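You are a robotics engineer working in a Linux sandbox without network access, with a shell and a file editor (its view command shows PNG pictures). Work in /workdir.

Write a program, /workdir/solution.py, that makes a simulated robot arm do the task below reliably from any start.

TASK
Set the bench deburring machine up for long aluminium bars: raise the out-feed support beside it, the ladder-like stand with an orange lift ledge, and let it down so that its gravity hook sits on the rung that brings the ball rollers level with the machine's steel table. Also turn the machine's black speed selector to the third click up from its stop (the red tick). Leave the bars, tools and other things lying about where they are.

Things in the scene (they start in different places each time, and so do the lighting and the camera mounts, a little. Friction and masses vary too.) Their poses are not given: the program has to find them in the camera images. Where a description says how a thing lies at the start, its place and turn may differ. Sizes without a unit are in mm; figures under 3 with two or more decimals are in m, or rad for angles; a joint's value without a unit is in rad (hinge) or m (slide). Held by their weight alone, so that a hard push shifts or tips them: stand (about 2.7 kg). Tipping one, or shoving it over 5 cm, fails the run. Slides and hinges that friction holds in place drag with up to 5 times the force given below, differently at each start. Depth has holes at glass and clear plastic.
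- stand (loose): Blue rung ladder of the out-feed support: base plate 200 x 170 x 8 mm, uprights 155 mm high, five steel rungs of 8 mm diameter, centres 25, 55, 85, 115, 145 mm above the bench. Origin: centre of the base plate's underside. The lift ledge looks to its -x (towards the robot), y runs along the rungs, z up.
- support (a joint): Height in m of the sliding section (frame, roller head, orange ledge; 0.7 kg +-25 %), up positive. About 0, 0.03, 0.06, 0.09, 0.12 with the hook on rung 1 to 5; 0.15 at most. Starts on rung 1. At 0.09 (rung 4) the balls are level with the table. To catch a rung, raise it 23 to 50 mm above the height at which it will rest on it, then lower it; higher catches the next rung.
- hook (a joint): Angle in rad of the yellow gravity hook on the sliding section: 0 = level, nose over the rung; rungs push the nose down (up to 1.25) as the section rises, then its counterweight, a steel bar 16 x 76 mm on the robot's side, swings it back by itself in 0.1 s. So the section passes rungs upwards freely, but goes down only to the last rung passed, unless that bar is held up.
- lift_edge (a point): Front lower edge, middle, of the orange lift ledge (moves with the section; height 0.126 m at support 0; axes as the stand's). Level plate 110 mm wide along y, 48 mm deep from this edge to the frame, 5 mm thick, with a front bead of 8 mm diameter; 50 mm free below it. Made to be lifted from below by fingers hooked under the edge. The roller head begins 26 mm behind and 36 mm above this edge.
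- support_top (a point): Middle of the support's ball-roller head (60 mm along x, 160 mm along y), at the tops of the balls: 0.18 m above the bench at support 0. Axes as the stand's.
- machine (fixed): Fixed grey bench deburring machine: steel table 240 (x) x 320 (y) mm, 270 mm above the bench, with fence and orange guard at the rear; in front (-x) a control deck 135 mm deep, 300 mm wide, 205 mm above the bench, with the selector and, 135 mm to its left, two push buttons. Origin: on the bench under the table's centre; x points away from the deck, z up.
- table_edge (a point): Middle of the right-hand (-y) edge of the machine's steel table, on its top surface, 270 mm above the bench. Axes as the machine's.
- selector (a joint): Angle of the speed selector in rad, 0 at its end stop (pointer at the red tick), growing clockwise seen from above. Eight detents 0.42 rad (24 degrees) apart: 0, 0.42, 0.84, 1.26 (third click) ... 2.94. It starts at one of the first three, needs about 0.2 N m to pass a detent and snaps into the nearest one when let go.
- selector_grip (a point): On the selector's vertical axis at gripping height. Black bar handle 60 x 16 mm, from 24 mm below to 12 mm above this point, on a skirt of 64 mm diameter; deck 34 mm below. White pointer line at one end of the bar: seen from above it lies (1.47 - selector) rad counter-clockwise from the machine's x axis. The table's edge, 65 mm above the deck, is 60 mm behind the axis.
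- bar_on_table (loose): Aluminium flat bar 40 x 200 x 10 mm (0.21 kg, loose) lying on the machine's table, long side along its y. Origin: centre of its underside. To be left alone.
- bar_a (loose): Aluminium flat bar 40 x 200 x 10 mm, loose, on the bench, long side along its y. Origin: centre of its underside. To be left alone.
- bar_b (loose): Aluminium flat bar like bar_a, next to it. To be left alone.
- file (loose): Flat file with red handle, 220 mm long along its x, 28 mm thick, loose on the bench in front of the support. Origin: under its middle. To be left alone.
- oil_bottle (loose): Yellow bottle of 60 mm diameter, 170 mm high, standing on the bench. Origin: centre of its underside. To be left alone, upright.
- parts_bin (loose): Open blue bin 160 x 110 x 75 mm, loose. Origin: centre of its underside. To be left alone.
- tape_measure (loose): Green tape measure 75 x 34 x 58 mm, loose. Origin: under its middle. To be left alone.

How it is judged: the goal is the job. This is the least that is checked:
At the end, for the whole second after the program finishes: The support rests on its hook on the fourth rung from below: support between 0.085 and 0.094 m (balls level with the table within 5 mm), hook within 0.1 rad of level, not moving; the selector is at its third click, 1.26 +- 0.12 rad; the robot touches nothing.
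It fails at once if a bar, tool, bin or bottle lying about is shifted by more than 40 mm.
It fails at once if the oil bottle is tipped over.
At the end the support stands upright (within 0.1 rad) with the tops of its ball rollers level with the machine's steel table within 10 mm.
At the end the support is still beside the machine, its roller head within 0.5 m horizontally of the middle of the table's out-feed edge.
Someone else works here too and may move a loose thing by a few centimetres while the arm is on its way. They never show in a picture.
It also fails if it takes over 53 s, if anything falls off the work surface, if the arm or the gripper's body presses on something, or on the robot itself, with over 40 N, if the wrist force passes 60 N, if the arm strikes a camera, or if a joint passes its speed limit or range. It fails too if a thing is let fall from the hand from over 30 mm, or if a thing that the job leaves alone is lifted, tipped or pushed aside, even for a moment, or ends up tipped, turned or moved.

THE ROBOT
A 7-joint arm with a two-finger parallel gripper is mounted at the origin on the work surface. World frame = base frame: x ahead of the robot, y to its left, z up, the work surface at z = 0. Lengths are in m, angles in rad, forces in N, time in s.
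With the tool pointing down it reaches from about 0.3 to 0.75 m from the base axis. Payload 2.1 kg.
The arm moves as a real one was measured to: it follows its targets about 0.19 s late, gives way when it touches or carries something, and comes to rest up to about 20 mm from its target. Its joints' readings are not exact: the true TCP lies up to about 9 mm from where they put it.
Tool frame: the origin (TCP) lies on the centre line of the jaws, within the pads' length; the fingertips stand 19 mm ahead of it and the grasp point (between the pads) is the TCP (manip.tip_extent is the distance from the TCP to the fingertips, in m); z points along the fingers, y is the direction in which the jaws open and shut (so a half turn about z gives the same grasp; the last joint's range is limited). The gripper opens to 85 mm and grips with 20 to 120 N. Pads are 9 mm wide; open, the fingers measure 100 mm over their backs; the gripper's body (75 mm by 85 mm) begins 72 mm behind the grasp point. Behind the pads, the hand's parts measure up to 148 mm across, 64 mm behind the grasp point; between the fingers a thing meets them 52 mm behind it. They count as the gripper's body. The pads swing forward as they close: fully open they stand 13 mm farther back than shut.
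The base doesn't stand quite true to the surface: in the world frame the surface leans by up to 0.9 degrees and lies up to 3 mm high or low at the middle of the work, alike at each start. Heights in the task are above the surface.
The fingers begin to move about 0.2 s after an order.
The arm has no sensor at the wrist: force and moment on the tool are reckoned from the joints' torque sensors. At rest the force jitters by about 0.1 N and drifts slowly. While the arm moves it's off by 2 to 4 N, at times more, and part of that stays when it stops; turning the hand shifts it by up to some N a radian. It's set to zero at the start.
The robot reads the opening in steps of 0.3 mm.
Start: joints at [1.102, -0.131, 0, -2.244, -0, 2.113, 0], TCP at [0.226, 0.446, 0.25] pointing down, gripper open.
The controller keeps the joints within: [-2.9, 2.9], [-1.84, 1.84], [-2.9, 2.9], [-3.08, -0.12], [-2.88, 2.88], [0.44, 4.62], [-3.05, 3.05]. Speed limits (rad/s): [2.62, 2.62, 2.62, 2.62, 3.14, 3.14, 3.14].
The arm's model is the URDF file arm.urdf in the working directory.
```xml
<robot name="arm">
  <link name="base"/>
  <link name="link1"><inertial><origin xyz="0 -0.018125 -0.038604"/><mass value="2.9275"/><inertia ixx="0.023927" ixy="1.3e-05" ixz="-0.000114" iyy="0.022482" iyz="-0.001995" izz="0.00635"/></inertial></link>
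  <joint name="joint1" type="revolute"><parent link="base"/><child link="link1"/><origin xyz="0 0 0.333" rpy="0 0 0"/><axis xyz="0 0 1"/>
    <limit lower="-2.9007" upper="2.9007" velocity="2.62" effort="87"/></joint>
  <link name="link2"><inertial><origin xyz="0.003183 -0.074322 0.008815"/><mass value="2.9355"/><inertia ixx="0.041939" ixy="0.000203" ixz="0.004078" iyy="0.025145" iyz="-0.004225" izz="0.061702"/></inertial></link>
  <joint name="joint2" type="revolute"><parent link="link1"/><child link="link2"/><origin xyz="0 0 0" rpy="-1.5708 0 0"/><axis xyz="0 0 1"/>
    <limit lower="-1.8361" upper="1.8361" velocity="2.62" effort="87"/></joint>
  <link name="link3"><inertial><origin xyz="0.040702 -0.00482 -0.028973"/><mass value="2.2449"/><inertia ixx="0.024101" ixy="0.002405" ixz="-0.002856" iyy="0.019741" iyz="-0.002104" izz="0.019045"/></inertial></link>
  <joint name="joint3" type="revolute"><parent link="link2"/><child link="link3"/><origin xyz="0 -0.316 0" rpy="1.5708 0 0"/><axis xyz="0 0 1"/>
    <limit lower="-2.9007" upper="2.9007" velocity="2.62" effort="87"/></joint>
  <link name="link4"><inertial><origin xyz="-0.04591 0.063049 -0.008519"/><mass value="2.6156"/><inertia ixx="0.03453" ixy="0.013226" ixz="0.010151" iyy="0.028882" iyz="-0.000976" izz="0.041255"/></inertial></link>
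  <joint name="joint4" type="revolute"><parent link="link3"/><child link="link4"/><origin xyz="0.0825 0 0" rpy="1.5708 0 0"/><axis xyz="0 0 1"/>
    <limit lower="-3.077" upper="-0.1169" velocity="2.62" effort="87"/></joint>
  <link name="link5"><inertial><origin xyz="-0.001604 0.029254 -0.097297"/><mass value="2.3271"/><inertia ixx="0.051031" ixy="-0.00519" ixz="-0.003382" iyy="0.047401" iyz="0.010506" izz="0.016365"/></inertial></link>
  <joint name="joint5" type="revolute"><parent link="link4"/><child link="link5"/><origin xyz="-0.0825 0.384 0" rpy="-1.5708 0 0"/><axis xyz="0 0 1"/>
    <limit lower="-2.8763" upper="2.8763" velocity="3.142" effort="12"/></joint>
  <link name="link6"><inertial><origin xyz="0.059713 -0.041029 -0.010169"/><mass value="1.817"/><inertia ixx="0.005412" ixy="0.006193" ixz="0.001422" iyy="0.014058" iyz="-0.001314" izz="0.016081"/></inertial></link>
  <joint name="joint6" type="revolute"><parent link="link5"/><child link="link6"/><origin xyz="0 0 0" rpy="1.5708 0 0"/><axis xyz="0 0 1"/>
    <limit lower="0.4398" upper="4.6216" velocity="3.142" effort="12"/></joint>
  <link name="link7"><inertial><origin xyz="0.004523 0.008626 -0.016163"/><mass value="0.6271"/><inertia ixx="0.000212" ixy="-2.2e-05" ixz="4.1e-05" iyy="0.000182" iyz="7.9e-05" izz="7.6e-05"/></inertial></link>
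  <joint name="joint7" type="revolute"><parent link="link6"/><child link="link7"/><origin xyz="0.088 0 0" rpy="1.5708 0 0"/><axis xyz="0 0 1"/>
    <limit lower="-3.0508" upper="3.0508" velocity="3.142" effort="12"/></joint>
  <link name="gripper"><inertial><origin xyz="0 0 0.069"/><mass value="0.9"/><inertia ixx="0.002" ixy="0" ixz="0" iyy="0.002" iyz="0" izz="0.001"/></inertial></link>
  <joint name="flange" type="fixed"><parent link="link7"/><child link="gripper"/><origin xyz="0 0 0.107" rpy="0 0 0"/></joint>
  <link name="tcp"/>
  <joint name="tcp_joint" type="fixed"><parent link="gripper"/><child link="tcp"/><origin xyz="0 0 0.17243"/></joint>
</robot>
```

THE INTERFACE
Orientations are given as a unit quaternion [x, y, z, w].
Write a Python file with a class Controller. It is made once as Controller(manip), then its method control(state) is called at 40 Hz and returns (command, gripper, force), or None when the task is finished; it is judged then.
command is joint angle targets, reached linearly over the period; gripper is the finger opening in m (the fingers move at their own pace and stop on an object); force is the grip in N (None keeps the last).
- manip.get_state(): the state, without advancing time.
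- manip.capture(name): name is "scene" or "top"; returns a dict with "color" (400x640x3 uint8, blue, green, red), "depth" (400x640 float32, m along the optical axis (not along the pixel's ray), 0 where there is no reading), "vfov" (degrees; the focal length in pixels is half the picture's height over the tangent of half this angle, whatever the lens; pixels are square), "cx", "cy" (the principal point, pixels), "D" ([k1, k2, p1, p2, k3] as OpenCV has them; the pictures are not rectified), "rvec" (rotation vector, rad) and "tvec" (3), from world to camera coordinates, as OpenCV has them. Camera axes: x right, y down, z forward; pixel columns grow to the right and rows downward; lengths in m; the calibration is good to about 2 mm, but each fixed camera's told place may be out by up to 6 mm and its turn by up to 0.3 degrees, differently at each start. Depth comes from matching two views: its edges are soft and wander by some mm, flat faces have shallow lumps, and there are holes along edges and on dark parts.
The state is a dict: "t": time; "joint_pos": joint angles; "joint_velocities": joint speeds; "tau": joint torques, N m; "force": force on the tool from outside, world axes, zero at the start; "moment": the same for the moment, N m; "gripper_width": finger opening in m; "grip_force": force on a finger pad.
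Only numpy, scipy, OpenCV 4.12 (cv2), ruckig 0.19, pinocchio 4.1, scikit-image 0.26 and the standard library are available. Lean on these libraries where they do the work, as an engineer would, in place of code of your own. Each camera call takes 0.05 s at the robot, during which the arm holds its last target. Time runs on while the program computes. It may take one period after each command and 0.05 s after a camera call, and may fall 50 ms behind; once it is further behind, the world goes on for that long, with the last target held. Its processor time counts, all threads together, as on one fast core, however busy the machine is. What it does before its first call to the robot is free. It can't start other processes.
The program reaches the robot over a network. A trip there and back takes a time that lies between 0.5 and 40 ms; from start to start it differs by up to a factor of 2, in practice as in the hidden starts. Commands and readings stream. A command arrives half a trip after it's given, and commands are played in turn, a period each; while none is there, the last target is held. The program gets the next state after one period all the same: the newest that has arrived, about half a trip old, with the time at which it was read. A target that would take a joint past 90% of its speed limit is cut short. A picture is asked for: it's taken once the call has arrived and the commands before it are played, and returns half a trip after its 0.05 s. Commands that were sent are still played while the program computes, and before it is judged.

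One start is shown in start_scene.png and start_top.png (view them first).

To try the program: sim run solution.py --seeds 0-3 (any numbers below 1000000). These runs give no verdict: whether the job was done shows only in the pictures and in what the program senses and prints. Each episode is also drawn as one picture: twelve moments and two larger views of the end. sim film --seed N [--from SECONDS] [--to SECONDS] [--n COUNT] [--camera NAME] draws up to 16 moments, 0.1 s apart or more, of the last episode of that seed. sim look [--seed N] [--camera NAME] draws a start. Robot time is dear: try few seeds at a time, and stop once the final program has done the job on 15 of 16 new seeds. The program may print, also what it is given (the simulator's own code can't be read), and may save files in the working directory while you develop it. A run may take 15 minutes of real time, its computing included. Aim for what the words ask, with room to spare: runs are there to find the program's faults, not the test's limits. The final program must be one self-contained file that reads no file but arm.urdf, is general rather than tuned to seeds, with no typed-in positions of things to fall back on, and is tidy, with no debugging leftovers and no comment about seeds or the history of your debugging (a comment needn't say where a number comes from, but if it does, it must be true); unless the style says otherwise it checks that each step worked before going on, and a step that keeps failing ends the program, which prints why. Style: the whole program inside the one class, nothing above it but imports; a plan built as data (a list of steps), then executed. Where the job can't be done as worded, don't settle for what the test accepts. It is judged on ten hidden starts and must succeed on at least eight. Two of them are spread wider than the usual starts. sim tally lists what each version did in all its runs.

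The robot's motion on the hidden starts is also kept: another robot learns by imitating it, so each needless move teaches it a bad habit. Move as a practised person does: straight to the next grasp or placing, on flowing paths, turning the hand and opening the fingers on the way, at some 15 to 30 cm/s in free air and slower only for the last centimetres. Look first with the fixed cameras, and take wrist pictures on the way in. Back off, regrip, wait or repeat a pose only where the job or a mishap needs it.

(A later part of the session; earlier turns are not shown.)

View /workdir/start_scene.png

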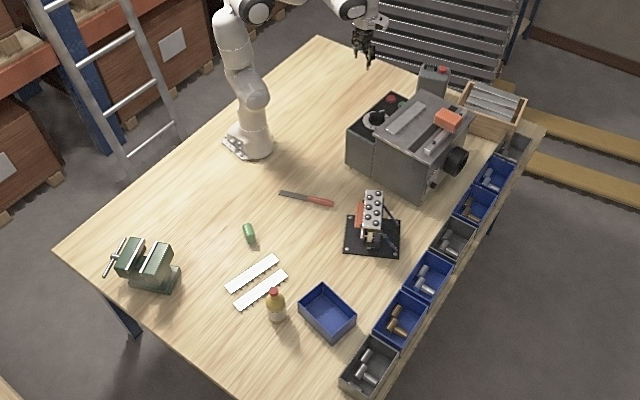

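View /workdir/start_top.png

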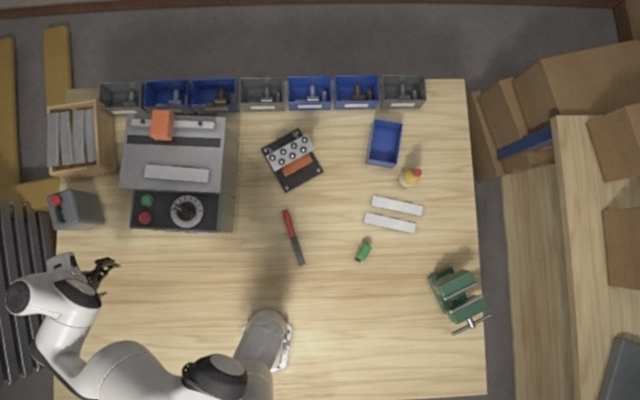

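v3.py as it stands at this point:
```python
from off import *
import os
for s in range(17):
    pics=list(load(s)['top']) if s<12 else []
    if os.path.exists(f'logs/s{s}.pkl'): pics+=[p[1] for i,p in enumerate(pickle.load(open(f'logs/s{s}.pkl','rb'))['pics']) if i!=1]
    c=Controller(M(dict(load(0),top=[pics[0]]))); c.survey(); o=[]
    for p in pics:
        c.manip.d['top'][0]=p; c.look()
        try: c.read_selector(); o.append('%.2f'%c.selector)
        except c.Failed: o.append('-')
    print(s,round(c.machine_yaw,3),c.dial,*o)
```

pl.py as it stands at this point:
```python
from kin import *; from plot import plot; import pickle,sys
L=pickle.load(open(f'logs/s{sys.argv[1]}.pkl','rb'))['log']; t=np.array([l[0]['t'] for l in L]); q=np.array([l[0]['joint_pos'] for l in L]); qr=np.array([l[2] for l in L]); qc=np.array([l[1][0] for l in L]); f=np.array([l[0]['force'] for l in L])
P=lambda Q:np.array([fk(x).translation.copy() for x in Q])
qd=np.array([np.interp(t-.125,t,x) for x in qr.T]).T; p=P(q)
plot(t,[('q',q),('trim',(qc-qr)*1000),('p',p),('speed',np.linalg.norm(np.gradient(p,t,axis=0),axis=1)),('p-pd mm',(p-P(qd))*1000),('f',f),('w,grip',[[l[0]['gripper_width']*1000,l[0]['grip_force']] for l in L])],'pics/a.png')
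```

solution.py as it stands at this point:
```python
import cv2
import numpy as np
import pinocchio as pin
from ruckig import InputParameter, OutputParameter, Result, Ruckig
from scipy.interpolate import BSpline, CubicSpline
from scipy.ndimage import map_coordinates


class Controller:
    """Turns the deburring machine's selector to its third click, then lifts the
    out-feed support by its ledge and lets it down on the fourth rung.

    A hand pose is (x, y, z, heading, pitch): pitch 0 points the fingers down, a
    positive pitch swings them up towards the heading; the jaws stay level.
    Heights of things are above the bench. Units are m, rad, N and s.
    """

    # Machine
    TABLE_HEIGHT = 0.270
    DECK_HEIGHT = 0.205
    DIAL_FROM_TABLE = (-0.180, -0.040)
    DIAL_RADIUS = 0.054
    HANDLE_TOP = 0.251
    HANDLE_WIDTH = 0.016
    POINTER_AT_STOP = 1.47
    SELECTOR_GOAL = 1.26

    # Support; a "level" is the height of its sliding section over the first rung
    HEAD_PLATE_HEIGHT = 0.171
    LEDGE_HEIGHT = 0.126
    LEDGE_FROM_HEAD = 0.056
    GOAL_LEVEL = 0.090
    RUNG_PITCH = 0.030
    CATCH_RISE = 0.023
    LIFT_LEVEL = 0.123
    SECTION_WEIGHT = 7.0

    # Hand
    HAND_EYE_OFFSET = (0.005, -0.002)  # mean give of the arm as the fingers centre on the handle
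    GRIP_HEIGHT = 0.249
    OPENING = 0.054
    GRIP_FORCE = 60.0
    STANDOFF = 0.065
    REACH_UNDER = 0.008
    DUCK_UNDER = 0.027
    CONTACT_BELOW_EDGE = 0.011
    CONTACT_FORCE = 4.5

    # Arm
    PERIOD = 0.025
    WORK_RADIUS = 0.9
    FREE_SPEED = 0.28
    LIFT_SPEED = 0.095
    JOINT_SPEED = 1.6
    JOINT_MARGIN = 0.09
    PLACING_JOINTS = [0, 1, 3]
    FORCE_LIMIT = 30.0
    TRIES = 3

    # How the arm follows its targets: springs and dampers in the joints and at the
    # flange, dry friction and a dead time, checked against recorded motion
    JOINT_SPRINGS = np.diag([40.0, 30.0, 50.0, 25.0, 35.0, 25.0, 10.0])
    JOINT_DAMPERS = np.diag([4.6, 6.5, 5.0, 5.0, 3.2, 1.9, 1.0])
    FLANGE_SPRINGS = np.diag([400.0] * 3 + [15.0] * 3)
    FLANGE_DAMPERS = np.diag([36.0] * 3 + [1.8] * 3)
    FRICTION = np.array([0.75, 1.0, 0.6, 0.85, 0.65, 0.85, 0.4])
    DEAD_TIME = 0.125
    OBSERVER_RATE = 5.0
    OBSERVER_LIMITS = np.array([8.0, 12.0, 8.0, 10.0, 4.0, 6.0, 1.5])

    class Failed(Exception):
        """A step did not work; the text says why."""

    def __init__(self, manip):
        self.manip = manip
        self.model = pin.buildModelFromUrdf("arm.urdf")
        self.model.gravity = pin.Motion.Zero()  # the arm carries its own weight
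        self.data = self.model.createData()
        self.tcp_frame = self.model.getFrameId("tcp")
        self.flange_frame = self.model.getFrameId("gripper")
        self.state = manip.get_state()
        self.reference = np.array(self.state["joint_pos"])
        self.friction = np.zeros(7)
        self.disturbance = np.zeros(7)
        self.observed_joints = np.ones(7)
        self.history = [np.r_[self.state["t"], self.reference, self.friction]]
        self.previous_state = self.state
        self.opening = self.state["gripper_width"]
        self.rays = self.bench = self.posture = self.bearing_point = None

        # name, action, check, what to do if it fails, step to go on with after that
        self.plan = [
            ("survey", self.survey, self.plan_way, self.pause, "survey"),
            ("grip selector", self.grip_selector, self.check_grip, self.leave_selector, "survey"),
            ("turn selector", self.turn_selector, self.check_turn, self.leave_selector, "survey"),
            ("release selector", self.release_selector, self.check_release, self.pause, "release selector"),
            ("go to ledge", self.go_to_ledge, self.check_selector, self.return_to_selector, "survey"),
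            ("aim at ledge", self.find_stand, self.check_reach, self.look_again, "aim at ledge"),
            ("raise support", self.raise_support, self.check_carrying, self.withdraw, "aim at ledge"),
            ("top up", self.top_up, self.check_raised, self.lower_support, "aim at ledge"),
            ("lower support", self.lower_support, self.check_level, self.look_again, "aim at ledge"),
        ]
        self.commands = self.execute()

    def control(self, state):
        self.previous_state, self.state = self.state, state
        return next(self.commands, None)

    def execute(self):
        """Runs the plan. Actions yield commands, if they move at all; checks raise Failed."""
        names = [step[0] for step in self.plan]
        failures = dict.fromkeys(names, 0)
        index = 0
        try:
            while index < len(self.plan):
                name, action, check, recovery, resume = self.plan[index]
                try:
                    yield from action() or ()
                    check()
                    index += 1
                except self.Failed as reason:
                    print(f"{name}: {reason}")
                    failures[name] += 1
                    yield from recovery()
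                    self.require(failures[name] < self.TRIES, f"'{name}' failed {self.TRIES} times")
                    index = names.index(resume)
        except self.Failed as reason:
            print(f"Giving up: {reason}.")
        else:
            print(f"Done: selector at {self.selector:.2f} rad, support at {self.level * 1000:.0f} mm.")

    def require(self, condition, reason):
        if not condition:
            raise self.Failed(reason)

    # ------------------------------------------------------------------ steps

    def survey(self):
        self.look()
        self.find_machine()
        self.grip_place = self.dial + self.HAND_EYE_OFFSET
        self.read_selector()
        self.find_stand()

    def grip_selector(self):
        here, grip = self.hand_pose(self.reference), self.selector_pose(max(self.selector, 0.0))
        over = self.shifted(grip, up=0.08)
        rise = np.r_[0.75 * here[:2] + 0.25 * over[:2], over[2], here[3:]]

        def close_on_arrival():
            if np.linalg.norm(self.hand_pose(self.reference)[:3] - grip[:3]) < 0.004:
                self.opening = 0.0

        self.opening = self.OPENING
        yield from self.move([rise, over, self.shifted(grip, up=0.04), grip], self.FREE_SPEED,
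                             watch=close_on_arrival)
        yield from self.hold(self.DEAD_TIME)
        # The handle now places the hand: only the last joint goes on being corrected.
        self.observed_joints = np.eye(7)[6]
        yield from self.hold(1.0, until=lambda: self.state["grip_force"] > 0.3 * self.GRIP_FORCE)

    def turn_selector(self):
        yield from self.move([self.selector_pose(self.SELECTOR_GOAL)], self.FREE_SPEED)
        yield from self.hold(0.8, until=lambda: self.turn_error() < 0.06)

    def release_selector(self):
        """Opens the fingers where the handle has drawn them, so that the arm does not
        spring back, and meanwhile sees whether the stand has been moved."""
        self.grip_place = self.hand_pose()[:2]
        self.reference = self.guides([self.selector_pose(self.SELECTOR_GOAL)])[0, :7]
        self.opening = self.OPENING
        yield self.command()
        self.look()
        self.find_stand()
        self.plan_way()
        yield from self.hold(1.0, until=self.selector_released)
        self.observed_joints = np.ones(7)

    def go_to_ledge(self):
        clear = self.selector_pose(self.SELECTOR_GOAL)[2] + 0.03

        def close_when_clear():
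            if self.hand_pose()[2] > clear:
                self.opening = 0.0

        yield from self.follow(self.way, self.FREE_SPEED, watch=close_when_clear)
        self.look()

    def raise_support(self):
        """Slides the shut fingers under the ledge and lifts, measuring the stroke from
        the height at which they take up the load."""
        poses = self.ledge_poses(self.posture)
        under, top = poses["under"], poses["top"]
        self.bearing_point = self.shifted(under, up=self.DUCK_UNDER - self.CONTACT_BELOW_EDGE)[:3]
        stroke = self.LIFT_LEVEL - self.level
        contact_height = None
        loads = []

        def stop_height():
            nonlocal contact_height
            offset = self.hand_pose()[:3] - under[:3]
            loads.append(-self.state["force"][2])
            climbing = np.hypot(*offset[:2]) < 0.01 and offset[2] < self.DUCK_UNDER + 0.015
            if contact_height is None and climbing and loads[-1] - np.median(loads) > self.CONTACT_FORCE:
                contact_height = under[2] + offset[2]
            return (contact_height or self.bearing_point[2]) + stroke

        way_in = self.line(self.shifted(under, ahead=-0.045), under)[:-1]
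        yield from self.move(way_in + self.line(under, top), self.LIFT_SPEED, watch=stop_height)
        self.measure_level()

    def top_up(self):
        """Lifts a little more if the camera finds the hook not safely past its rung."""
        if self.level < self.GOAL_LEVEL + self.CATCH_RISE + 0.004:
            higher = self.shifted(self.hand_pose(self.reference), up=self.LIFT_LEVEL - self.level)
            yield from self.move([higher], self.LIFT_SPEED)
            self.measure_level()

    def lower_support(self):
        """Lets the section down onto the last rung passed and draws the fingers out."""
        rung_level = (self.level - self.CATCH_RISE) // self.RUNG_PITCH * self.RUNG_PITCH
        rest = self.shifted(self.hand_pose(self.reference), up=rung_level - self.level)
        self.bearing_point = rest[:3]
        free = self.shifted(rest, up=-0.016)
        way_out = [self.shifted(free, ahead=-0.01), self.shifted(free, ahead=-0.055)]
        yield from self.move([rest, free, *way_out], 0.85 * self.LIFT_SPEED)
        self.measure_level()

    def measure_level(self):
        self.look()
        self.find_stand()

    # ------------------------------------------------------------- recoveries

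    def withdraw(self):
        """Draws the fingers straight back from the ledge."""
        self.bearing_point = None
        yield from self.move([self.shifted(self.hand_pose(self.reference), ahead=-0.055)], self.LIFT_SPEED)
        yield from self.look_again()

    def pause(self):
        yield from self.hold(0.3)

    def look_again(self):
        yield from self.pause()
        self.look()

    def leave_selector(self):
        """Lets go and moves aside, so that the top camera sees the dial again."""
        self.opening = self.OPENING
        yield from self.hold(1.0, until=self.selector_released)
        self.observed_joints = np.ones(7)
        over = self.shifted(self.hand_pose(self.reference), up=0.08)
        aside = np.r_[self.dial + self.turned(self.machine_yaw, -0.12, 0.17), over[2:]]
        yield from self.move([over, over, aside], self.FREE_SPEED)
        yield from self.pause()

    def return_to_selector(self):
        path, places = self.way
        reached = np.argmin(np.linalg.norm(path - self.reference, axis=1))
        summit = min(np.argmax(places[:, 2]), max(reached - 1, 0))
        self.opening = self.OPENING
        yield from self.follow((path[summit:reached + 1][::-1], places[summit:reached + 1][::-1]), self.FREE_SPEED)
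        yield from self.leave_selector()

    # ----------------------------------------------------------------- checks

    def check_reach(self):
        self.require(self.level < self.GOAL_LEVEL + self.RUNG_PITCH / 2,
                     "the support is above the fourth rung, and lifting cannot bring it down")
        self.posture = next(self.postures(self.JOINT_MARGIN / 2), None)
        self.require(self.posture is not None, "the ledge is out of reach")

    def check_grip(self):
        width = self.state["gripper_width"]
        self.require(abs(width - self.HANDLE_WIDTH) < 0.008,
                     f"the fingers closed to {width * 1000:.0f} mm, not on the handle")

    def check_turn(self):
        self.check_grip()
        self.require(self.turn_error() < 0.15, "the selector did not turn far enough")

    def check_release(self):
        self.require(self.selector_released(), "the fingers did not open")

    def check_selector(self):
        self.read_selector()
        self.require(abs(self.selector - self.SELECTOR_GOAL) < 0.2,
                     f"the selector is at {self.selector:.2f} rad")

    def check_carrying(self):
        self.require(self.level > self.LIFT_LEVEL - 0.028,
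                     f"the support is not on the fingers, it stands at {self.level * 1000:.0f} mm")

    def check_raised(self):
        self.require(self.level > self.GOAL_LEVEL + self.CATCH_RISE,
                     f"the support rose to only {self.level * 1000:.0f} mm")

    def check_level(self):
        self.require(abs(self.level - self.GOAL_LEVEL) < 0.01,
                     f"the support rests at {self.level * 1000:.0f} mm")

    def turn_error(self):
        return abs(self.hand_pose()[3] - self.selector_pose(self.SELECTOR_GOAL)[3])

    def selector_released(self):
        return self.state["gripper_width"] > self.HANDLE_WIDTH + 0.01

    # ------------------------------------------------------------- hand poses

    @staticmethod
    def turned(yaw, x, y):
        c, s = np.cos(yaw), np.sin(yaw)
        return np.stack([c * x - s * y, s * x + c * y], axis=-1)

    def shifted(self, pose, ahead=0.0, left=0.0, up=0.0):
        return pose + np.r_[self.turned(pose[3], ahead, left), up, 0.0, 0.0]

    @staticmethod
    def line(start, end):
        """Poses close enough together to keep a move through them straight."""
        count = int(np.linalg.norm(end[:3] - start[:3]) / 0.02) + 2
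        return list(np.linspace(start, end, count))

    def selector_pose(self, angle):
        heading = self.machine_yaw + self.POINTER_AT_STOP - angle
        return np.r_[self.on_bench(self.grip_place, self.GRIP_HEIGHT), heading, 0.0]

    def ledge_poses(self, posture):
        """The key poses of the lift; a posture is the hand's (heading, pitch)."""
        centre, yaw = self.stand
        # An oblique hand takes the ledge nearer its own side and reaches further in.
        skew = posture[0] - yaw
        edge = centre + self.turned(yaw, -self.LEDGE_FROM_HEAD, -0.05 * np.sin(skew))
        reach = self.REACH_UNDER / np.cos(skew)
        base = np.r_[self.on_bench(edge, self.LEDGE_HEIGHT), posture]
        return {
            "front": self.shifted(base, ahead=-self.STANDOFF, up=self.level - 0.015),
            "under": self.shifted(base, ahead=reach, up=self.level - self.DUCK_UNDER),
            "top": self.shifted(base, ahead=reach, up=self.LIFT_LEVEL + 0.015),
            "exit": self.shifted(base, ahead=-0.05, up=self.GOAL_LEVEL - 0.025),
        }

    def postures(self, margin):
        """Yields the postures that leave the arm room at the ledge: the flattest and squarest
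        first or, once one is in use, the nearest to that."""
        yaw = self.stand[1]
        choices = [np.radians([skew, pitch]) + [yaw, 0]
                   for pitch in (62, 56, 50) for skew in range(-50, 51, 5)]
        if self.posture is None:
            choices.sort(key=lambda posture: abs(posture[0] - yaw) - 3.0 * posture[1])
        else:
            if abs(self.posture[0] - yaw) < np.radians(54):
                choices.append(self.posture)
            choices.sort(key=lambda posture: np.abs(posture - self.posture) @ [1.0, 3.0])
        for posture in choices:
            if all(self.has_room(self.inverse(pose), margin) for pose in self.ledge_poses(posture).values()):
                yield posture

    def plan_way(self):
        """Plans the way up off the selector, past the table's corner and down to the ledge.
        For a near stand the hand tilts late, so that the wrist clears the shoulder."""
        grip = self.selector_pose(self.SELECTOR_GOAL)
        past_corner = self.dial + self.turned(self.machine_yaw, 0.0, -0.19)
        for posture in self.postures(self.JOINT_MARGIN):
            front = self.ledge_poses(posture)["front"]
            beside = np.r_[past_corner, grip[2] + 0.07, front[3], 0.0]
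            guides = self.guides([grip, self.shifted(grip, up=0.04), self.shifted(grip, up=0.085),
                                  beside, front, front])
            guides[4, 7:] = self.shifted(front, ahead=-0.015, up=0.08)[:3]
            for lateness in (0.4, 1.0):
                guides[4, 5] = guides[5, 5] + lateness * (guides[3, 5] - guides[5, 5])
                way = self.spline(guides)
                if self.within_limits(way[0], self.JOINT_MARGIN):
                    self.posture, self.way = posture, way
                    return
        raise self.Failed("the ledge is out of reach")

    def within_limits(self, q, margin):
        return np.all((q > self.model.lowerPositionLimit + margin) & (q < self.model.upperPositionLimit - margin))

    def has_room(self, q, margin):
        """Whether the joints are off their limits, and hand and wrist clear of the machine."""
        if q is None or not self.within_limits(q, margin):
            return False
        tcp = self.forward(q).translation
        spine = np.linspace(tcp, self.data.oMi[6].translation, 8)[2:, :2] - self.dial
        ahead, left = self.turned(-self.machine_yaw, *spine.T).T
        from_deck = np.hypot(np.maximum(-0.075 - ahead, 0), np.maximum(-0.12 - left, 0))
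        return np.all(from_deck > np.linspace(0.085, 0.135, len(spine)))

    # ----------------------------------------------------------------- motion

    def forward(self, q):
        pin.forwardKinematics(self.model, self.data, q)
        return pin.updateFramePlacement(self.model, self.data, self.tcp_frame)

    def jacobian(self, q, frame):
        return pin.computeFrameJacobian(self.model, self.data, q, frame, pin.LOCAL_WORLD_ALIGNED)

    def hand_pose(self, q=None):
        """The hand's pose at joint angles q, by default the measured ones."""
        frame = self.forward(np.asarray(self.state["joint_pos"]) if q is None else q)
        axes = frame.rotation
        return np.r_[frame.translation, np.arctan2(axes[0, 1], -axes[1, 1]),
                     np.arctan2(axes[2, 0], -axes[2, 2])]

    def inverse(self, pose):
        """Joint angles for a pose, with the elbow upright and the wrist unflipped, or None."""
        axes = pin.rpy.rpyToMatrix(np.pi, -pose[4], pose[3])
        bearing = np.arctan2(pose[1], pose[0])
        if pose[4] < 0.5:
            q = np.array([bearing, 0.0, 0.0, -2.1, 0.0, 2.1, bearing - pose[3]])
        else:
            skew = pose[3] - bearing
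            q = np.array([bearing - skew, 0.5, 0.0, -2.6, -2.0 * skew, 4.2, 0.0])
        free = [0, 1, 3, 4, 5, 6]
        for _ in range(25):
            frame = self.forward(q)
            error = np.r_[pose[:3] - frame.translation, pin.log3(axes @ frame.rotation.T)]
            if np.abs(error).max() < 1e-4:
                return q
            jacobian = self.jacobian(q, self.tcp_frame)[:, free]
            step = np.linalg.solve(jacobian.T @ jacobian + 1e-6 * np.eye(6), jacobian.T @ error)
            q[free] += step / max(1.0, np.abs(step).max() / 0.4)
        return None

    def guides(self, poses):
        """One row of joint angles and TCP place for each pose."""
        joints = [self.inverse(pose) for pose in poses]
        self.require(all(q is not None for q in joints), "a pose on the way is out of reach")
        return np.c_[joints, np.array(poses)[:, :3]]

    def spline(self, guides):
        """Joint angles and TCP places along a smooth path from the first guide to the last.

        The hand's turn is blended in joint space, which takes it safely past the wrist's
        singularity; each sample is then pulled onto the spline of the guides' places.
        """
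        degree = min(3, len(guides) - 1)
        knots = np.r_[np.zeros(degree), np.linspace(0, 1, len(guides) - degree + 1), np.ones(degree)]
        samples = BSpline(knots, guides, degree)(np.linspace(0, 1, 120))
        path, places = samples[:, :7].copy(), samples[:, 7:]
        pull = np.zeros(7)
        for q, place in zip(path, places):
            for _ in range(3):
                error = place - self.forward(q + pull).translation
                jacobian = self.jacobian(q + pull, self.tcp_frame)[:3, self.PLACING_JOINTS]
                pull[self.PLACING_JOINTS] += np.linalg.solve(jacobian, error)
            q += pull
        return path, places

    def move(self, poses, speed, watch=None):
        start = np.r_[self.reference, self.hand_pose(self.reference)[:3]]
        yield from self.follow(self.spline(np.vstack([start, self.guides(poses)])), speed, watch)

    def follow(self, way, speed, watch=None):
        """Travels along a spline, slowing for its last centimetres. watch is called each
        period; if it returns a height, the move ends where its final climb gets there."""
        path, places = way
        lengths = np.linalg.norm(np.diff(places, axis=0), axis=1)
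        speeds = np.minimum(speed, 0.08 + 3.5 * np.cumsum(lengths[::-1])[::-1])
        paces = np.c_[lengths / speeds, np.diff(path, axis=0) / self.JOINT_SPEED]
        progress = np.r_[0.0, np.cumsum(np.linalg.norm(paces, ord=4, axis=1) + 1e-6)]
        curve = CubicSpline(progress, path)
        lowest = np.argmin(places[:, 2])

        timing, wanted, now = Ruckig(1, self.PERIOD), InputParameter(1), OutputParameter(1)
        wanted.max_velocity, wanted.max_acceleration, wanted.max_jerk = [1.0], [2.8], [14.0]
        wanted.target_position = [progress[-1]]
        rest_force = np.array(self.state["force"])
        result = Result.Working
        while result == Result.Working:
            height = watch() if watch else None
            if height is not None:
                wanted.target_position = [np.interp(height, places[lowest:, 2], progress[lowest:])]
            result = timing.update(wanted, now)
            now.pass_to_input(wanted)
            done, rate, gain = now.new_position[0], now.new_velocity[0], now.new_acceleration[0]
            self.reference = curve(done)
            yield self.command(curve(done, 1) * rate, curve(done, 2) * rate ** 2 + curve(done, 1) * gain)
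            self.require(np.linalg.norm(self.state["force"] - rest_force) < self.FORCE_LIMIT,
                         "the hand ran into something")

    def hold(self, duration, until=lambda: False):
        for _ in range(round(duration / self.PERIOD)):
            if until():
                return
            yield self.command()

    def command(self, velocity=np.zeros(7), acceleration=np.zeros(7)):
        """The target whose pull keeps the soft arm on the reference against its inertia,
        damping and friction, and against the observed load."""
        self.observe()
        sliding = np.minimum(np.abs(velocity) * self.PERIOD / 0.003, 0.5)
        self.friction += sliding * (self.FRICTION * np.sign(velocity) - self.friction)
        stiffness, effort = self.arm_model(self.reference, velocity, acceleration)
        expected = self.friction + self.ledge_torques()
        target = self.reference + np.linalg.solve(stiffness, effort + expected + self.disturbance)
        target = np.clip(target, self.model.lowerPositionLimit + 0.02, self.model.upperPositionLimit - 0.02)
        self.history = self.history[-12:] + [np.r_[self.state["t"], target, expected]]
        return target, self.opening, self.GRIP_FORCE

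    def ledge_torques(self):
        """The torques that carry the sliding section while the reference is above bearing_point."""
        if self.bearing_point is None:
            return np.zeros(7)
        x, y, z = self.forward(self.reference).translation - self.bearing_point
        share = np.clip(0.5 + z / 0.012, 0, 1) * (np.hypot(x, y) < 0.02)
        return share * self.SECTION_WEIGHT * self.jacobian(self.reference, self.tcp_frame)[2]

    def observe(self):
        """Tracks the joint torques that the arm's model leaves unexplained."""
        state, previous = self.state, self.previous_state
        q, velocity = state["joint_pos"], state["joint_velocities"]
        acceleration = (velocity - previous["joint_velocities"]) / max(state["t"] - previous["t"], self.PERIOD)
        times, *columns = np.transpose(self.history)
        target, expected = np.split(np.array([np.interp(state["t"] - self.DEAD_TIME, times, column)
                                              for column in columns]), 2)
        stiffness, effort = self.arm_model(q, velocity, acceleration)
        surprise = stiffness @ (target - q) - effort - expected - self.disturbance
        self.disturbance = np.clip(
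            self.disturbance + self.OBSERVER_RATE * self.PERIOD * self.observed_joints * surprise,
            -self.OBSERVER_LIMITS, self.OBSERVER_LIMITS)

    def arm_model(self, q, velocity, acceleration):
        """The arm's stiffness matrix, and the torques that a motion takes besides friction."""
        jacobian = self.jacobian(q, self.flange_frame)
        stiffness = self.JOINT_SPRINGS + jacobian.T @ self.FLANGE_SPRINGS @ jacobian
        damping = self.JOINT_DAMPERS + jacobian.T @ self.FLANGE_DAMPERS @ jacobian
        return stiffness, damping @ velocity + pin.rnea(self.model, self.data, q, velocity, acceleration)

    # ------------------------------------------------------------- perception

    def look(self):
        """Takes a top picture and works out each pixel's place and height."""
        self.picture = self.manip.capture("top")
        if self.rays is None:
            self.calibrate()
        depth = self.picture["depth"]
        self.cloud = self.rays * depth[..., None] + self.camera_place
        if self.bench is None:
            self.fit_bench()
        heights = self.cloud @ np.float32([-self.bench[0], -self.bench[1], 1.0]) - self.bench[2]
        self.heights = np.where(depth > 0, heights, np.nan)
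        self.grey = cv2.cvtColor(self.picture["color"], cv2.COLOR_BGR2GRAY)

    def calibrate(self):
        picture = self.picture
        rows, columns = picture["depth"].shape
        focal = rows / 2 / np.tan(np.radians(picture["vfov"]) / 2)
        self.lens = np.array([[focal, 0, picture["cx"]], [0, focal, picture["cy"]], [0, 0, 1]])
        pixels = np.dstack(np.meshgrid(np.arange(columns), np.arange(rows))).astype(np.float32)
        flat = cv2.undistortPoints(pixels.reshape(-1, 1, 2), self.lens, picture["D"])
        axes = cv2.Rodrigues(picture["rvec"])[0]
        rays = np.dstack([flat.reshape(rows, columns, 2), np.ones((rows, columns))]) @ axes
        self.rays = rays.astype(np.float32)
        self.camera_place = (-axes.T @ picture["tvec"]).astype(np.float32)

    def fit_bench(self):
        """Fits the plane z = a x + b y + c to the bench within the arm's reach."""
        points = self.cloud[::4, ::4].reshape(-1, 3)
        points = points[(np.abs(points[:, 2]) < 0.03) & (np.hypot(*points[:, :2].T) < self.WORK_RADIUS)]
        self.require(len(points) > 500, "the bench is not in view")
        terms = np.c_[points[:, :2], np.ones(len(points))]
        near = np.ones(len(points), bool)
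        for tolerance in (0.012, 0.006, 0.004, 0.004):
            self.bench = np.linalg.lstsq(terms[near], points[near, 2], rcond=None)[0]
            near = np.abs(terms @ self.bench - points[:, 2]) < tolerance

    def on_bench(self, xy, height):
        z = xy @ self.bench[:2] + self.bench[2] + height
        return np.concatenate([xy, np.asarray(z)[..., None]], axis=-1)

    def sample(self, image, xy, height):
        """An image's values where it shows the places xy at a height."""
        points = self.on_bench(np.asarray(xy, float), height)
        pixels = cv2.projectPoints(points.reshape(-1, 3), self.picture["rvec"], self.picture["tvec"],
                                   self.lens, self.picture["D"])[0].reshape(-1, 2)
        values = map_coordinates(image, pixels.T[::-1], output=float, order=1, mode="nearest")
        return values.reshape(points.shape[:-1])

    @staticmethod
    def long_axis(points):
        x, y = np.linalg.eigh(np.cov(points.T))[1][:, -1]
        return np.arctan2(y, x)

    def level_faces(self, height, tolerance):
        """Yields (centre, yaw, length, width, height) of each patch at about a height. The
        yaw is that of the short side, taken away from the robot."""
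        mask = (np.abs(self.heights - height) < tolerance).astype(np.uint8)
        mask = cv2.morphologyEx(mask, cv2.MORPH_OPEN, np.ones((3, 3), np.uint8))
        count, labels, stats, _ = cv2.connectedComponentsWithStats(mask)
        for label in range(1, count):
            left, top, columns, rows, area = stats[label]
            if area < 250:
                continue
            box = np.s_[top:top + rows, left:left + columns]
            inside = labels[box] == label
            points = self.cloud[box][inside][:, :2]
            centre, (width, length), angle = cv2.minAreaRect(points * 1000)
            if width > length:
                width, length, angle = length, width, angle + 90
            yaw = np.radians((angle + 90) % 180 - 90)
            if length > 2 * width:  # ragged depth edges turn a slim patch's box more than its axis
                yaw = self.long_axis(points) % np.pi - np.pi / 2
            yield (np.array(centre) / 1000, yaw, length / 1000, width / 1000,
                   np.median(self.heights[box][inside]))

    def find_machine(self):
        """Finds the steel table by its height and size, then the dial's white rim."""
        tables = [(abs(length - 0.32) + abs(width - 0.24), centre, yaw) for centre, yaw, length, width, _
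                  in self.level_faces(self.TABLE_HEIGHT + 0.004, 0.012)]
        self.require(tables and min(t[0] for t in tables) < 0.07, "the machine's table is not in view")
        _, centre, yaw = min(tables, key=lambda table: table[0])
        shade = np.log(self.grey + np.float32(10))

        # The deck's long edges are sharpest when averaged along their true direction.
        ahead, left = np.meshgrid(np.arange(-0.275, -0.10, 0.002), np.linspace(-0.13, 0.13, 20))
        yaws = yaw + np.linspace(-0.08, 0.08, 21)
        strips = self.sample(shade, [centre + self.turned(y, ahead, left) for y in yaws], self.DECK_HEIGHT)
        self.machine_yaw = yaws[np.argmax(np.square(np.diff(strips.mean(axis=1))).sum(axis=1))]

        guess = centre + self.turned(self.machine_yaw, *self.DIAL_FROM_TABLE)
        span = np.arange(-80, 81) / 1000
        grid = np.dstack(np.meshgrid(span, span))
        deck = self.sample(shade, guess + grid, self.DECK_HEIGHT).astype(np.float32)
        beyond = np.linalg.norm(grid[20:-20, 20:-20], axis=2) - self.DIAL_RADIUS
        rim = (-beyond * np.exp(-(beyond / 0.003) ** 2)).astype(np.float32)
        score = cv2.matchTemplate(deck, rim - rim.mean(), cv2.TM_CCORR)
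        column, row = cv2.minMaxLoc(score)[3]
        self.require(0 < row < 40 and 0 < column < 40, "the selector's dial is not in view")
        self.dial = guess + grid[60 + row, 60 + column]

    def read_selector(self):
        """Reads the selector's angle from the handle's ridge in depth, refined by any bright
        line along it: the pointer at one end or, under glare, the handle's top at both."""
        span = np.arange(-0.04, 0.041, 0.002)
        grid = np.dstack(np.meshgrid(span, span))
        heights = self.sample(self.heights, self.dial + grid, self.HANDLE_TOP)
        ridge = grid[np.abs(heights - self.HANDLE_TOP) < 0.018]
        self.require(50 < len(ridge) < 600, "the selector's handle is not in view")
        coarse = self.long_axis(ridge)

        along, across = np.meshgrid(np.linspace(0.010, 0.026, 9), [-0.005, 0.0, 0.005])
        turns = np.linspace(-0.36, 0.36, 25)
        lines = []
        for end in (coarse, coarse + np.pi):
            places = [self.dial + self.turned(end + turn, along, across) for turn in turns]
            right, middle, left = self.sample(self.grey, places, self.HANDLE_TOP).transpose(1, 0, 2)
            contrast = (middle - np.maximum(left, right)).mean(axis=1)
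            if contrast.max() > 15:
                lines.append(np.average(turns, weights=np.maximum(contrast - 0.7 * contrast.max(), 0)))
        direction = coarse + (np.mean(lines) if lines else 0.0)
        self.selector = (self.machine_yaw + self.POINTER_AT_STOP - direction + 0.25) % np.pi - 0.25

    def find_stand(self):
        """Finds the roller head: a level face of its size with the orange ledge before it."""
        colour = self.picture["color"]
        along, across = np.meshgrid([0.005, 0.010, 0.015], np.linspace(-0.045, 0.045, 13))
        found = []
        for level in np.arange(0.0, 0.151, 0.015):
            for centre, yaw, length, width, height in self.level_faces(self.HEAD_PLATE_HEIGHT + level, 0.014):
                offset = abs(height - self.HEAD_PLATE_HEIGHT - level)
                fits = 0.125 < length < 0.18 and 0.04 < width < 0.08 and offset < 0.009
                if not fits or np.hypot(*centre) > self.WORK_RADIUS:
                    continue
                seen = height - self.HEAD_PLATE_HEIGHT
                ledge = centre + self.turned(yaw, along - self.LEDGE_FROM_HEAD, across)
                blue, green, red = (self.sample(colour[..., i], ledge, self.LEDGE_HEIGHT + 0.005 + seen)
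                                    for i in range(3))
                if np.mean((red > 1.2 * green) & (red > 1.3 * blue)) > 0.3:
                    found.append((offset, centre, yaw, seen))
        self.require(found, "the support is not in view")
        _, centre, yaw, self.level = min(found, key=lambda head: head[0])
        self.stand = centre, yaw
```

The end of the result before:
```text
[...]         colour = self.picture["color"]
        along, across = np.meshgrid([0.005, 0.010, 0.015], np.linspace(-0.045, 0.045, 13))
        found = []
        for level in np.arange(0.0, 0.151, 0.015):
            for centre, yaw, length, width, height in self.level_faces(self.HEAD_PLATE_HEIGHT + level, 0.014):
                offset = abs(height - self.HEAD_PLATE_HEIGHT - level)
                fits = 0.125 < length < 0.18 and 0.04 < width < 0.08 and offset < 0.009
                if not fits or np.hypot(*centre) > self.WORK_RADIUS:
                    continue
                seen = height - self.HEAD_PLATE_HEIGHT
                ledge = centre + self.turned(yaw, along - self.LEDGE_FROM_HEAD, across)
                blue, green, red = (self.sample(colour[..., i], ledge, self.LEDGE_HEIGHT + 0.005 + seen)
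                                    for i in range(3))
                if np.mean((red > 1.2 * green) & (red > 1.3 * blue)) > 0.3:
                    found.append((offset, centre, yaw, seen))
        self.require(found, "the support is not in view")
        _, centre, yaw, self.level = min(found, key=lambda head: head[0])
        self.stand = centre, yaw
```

```bash
cd /workdir; python3 - <<'E'
s=open('solution.py').read()
def rep(a,b,n=1):
    global s
    assert s.count(a)>=1,a
    s=s.replace(a,b)
rep('ahead=0.0, left=0.0, up=0.0','ahead=0.0, up=0.0'); rep('self.turned(pose[3], ahead, left)','self.turned(pose[3], ahead, 0.0)')
rep('''    DIAL_RADIUS''','''    DECK_CORNER_FROM_DIAL = (-0.075, -0.120)
    DIAL_RADIUS''')
rep('''        ahead, left = self.turned(-self.machine_yaw, *spine.T).T
        from_deck = np.hypot(np.maximum(-0.075 - ahead, 0), np.maximum(-0.12 - left, 0))
        return np.all(from_deck >''','''        outside = np.maximum(self.DECK_CORNER_FROM_DIAL - self.turned(-self.machine_yaw, *spine.T), 0)
        return np.all(np.linalg.norm(outside, axis=1) >''')
rep('0.125 < length < 0.18 and 0.04 < width < 0.08','0.115 < length < 0.18 and 0.035 < width < 0.08')
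rep('''    def measure_level(self):
        self.look()
        self.find_stand()
''','''    def measure_level(self):
        """Finds the stand in a new picture, or in a second one if the first is too ragged."""
        self.look()
        try:
            self.find_stand()
        except self.Failed:
            self.look()
            self.find_stand()
''')
a=s.index('        self.require(50 < len(ridge)'); b=s.index('        lines = []')
s=s[:a]+'''        ridge_seen = 80 < len(ridge) < 600
        if ridge_seen:
            coarse = self.long_axis(ridge)
            ends, turns = (coarse, coarse + np.pi), np.arange(-0.36, 0.37, 0.03)
        else:  # depth has holes on the dark handle: seek the pointer over its whole travel
            coarse = self.machine_yaw
            ends, turns = (coarse,), np.arange(-1.65, 1.66, 0.03)

        along, across = np.meshgrid(np.linspace(0.010, 0.026, 9), [-0.005, 0.0, 0.005])
'''+s[b:]
rep('for end in (coarse, coarse + np.pi):','for end in ends:')
rep('''        direction = coarse + (np.mean''','''        self.require(ridge_seen or lines, "the selector's handle is not in view")
        direction = coarse + (np.mean''')
rep('''        yield from self.follow((path[summit:reached + 1][::-1], places[summit:reached + 1][::-1]), self.FREE_SPEED)
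''','''        back = np.arange(reached, summit - 1, -1)
        yield from self.follow((path[back], places[back]), self.FREE_SPEED)
''')
rep('''        reached = np.argmin(np.linalg.norm(path - self.reference, axis=1))
        summit = min(np.argmax(places[:, 2]), max(reached - 1, 0))
''','''        reached = max(np.argmin(np.linalg.norm(path - self.reference, axis=1)), 1)
        summit = min(np.argmax(places[:, 2]), reached - 1)
''')
rep('''    def return_to_selector(self):
''','''    def return_to_selector(self):
        """Retraces the way to the ledge as far as its summit."""
''')
rep("self.inverse(pose), margin)","self.inverse(pose), margin)")
open('solution.py','w').write(s)
E
python3 v3.py | cut -c1-70; sed -n '/def postures/,/def inverse/p' solution.py
t(){ cat solution.py devtail.py > dev.py; printf '%s\n' "_B2=Controller" "class Controller(_B2):" "$2" >> dev.py; echo "== $3"; sim run dev.py --seeds $1-$1; mv logs/r*.pkl logs/s$3.pkl; }
t 1 "    def survey(s):
        super().survey(); s.posture=np.array([s.stand[1]+np.radians(50),np.radians(62)])" skew; python3 pl.py skew
```

View /workdir/pics/a.png

```text
0 0.061 [0.477 0.257] 0.86 0.85 0.86 1.34 1.34 1.34
1 -0.022 [0.421 0.235] -0.01 -0.00
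2 -0.132 [0.454 0.277] 0.85 0.85 0.85 1.19 1.18 1.19
3 -0.095 [0.406 0.237] 0.06 0.06
4 -0.106 [0.446 0.234] 0.39 0.40 0.39 1.31 1.31 1.31
5 -0.142 [0.404 0.244] 0.88 0.88
6 -0.047 [0.474 0.245] -0.00 -0.01 -0.01 1.29 1.29 1.29
7 0.103 [0.429 0.244] 0.42 0.43
8 -0.037 [0.472 0.222] 0.36 0.36
9 0.125 [0.474 0.248] 0.41 0.41
10 0.102 [0.449 0.176] 0.85 0.84
11 -0.108 [0.402 0.284] 0.61 0.61 0.61 1.25 1.27 1.25
12 -0.122 [0.428 0.228] 0.87 1.30 1.31 1.30
13 -0.148 [0.409 0.298] 0.86 1.44 1.27 1.27
14 0.062 [0.452 0.221] 0.40 1.27 1.27 1.27
15 -0.044 [0.445 0.204] 0.87 1.32 1.32 1.32
16 0.104 [0.454 0.16 ] 0.83 1.27 1.26 1.26
    def postures(self, margin):
        """Yields the postures that leave the arm room at the ledge: the flattest and squarest
        first or, once one is in use, the nearest to that."""
        yaw = self.stand[1]
        choices = [np.radians([skew, pitch]) + [yaw, 0]
                   for pitch in (62, 56, 50) for skew in range(-50, 51, 5)]
        if self.posture is None:
            choices.sort(key=lambda posture: abs(posture[0] - yaw) - 3.0 * posture[1])
        else:
            if abs(self.posture[0] - yaw) < np.radians(54):
                choices.append(self.posture)
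            choices.sort(key=lambda posture: np.abs(posture - self.posture) @ [1.0, 3.0])
        for posture in choices:
            if all(self.has_room(self.inverse(pose), margin) for pose in self.ledge_poses(posture).values()):
                yield posture

    def plan_way(self):
        """Plans the way up off the selector, past the table's corner and down to the ledge.
        For a near stand the hand tilts late, so that the wrist clears the shoulder."""
        grip = self.selector_pose(self.SELECTOR_GOAL)
        past_corner = self.dial + self.turned(self.machine_yaw, 0.0, -0.19)
        for posture in self.postures(self.JOINT_MARGIN):
            front = self.ledge_poses(posture)["front"]
            beside = np.r_[past_corner, grip[2] + 0.07, front[3], 0.0]
            guides = self.guides([grip, self.shifted(grip, up=0.04), self.shifted(grip, up=0.085),
                                  beside, front, front])
            guides[4, 7:] = self.shifted(front, ahead=-0.015, up=0.08)[:3]
            for lateness in (0.4, 1.0):
                guides[4, 5] = guides[5, 5] + lateness * (guides[3, 5] - guides[5, 5])
                way = self.spline(guides)
                if self.within_limits(way[0], self.JOINT_MARGIN):
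                    self.posture, self.way = posture, way
                    return
        raise self.Failed("the ledge is out of reach")

    def within_limits(self, q, margin):
        return np.all((q > self.model.lowerPositionLimit + margin) & (q < self.model.upperPositionLimit - margin))

    def has_room(self, q, margin):
        """Whether the joints are off their limits, and hand and wrist clear of the machine."""
        if q is None or not self.within_limits(q, margin):
            return False
        tcp = self.forward(q).translation
        spine = np.linspace(tcp, self.data.oMi[6].translation, 8)[2:, :2] - self.dial
        outside = np.maximum(self.DECK_CORNER_FROM_DIAL - self.turned(-self.machine_yaw, *spine.T), 0)
        return np.all(np.linalg.norm(outside, axis=1) > np.linspace(0.085, 0.135, len(spine)))

    # ----------------------------------------------------------------- motion

    def forward(self, q):
        pin.forwardKinematics(self.model, self.data, q)
        return pin.updateFramePlacement(self.model, self.data, self.tcp_frame)

    def jacobian(self, q, frame):
        return pin.computeFrameJacobian(self.model, self.data, q, frame, pin.LOCAL_WORLD_ALIGNED)

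    def hand_pose(self, q=None):
        """The hand's pose at joint angles q, by default the measured ones."""
        frame = self.forward(np.asarray(self.state["joint_pos"]) if q is None else q)
        axes = frame.rotation
        return np.r_[frame.translation, np.arctan2(axes[0, 1], -axes[1, 1]),
                     np.arctan2(axes[2, 0], -axes[2, 2])]

    def inverse(self, pose):
== skew
seed 1: ran (13.32 s)
  peaks (forces smoothed over 0.04 s; joint_speed as a share of its limit): {'wrist_N': 12.36, 'joint_speed': 0.52}
  printed:
      t 0.00 selector -0.03
      t 0.00 stand [610. -53.] yaw -0.07 level 0.3 tcpz 249.4 edgez 119.3
      t 3.68 stand [612. -54.] yaw -0.06 level 0.3 tcpz 243.9 edgez 119.3
      t 7.20 selector 1.34
      t 7.20 stand [610. -55.] yaw -0.07 level -0.8 tcpz 103.5 edgez 118.2
      t 10.05 stand [612. -52.] yaw -0.05 level 125.3 tcpz 230.8 edgez 244.3
      t 11.94 stand [614. -54.] yaw -0.04 level 90.0 tcpz 175.9 edgez 209.0
    Done: selector at 1.34 rad, support at 90 mm.
      posture [46. 62.]
seed 1 drawn, picture: /workdir/pics/film_31_1.png
1 run
```

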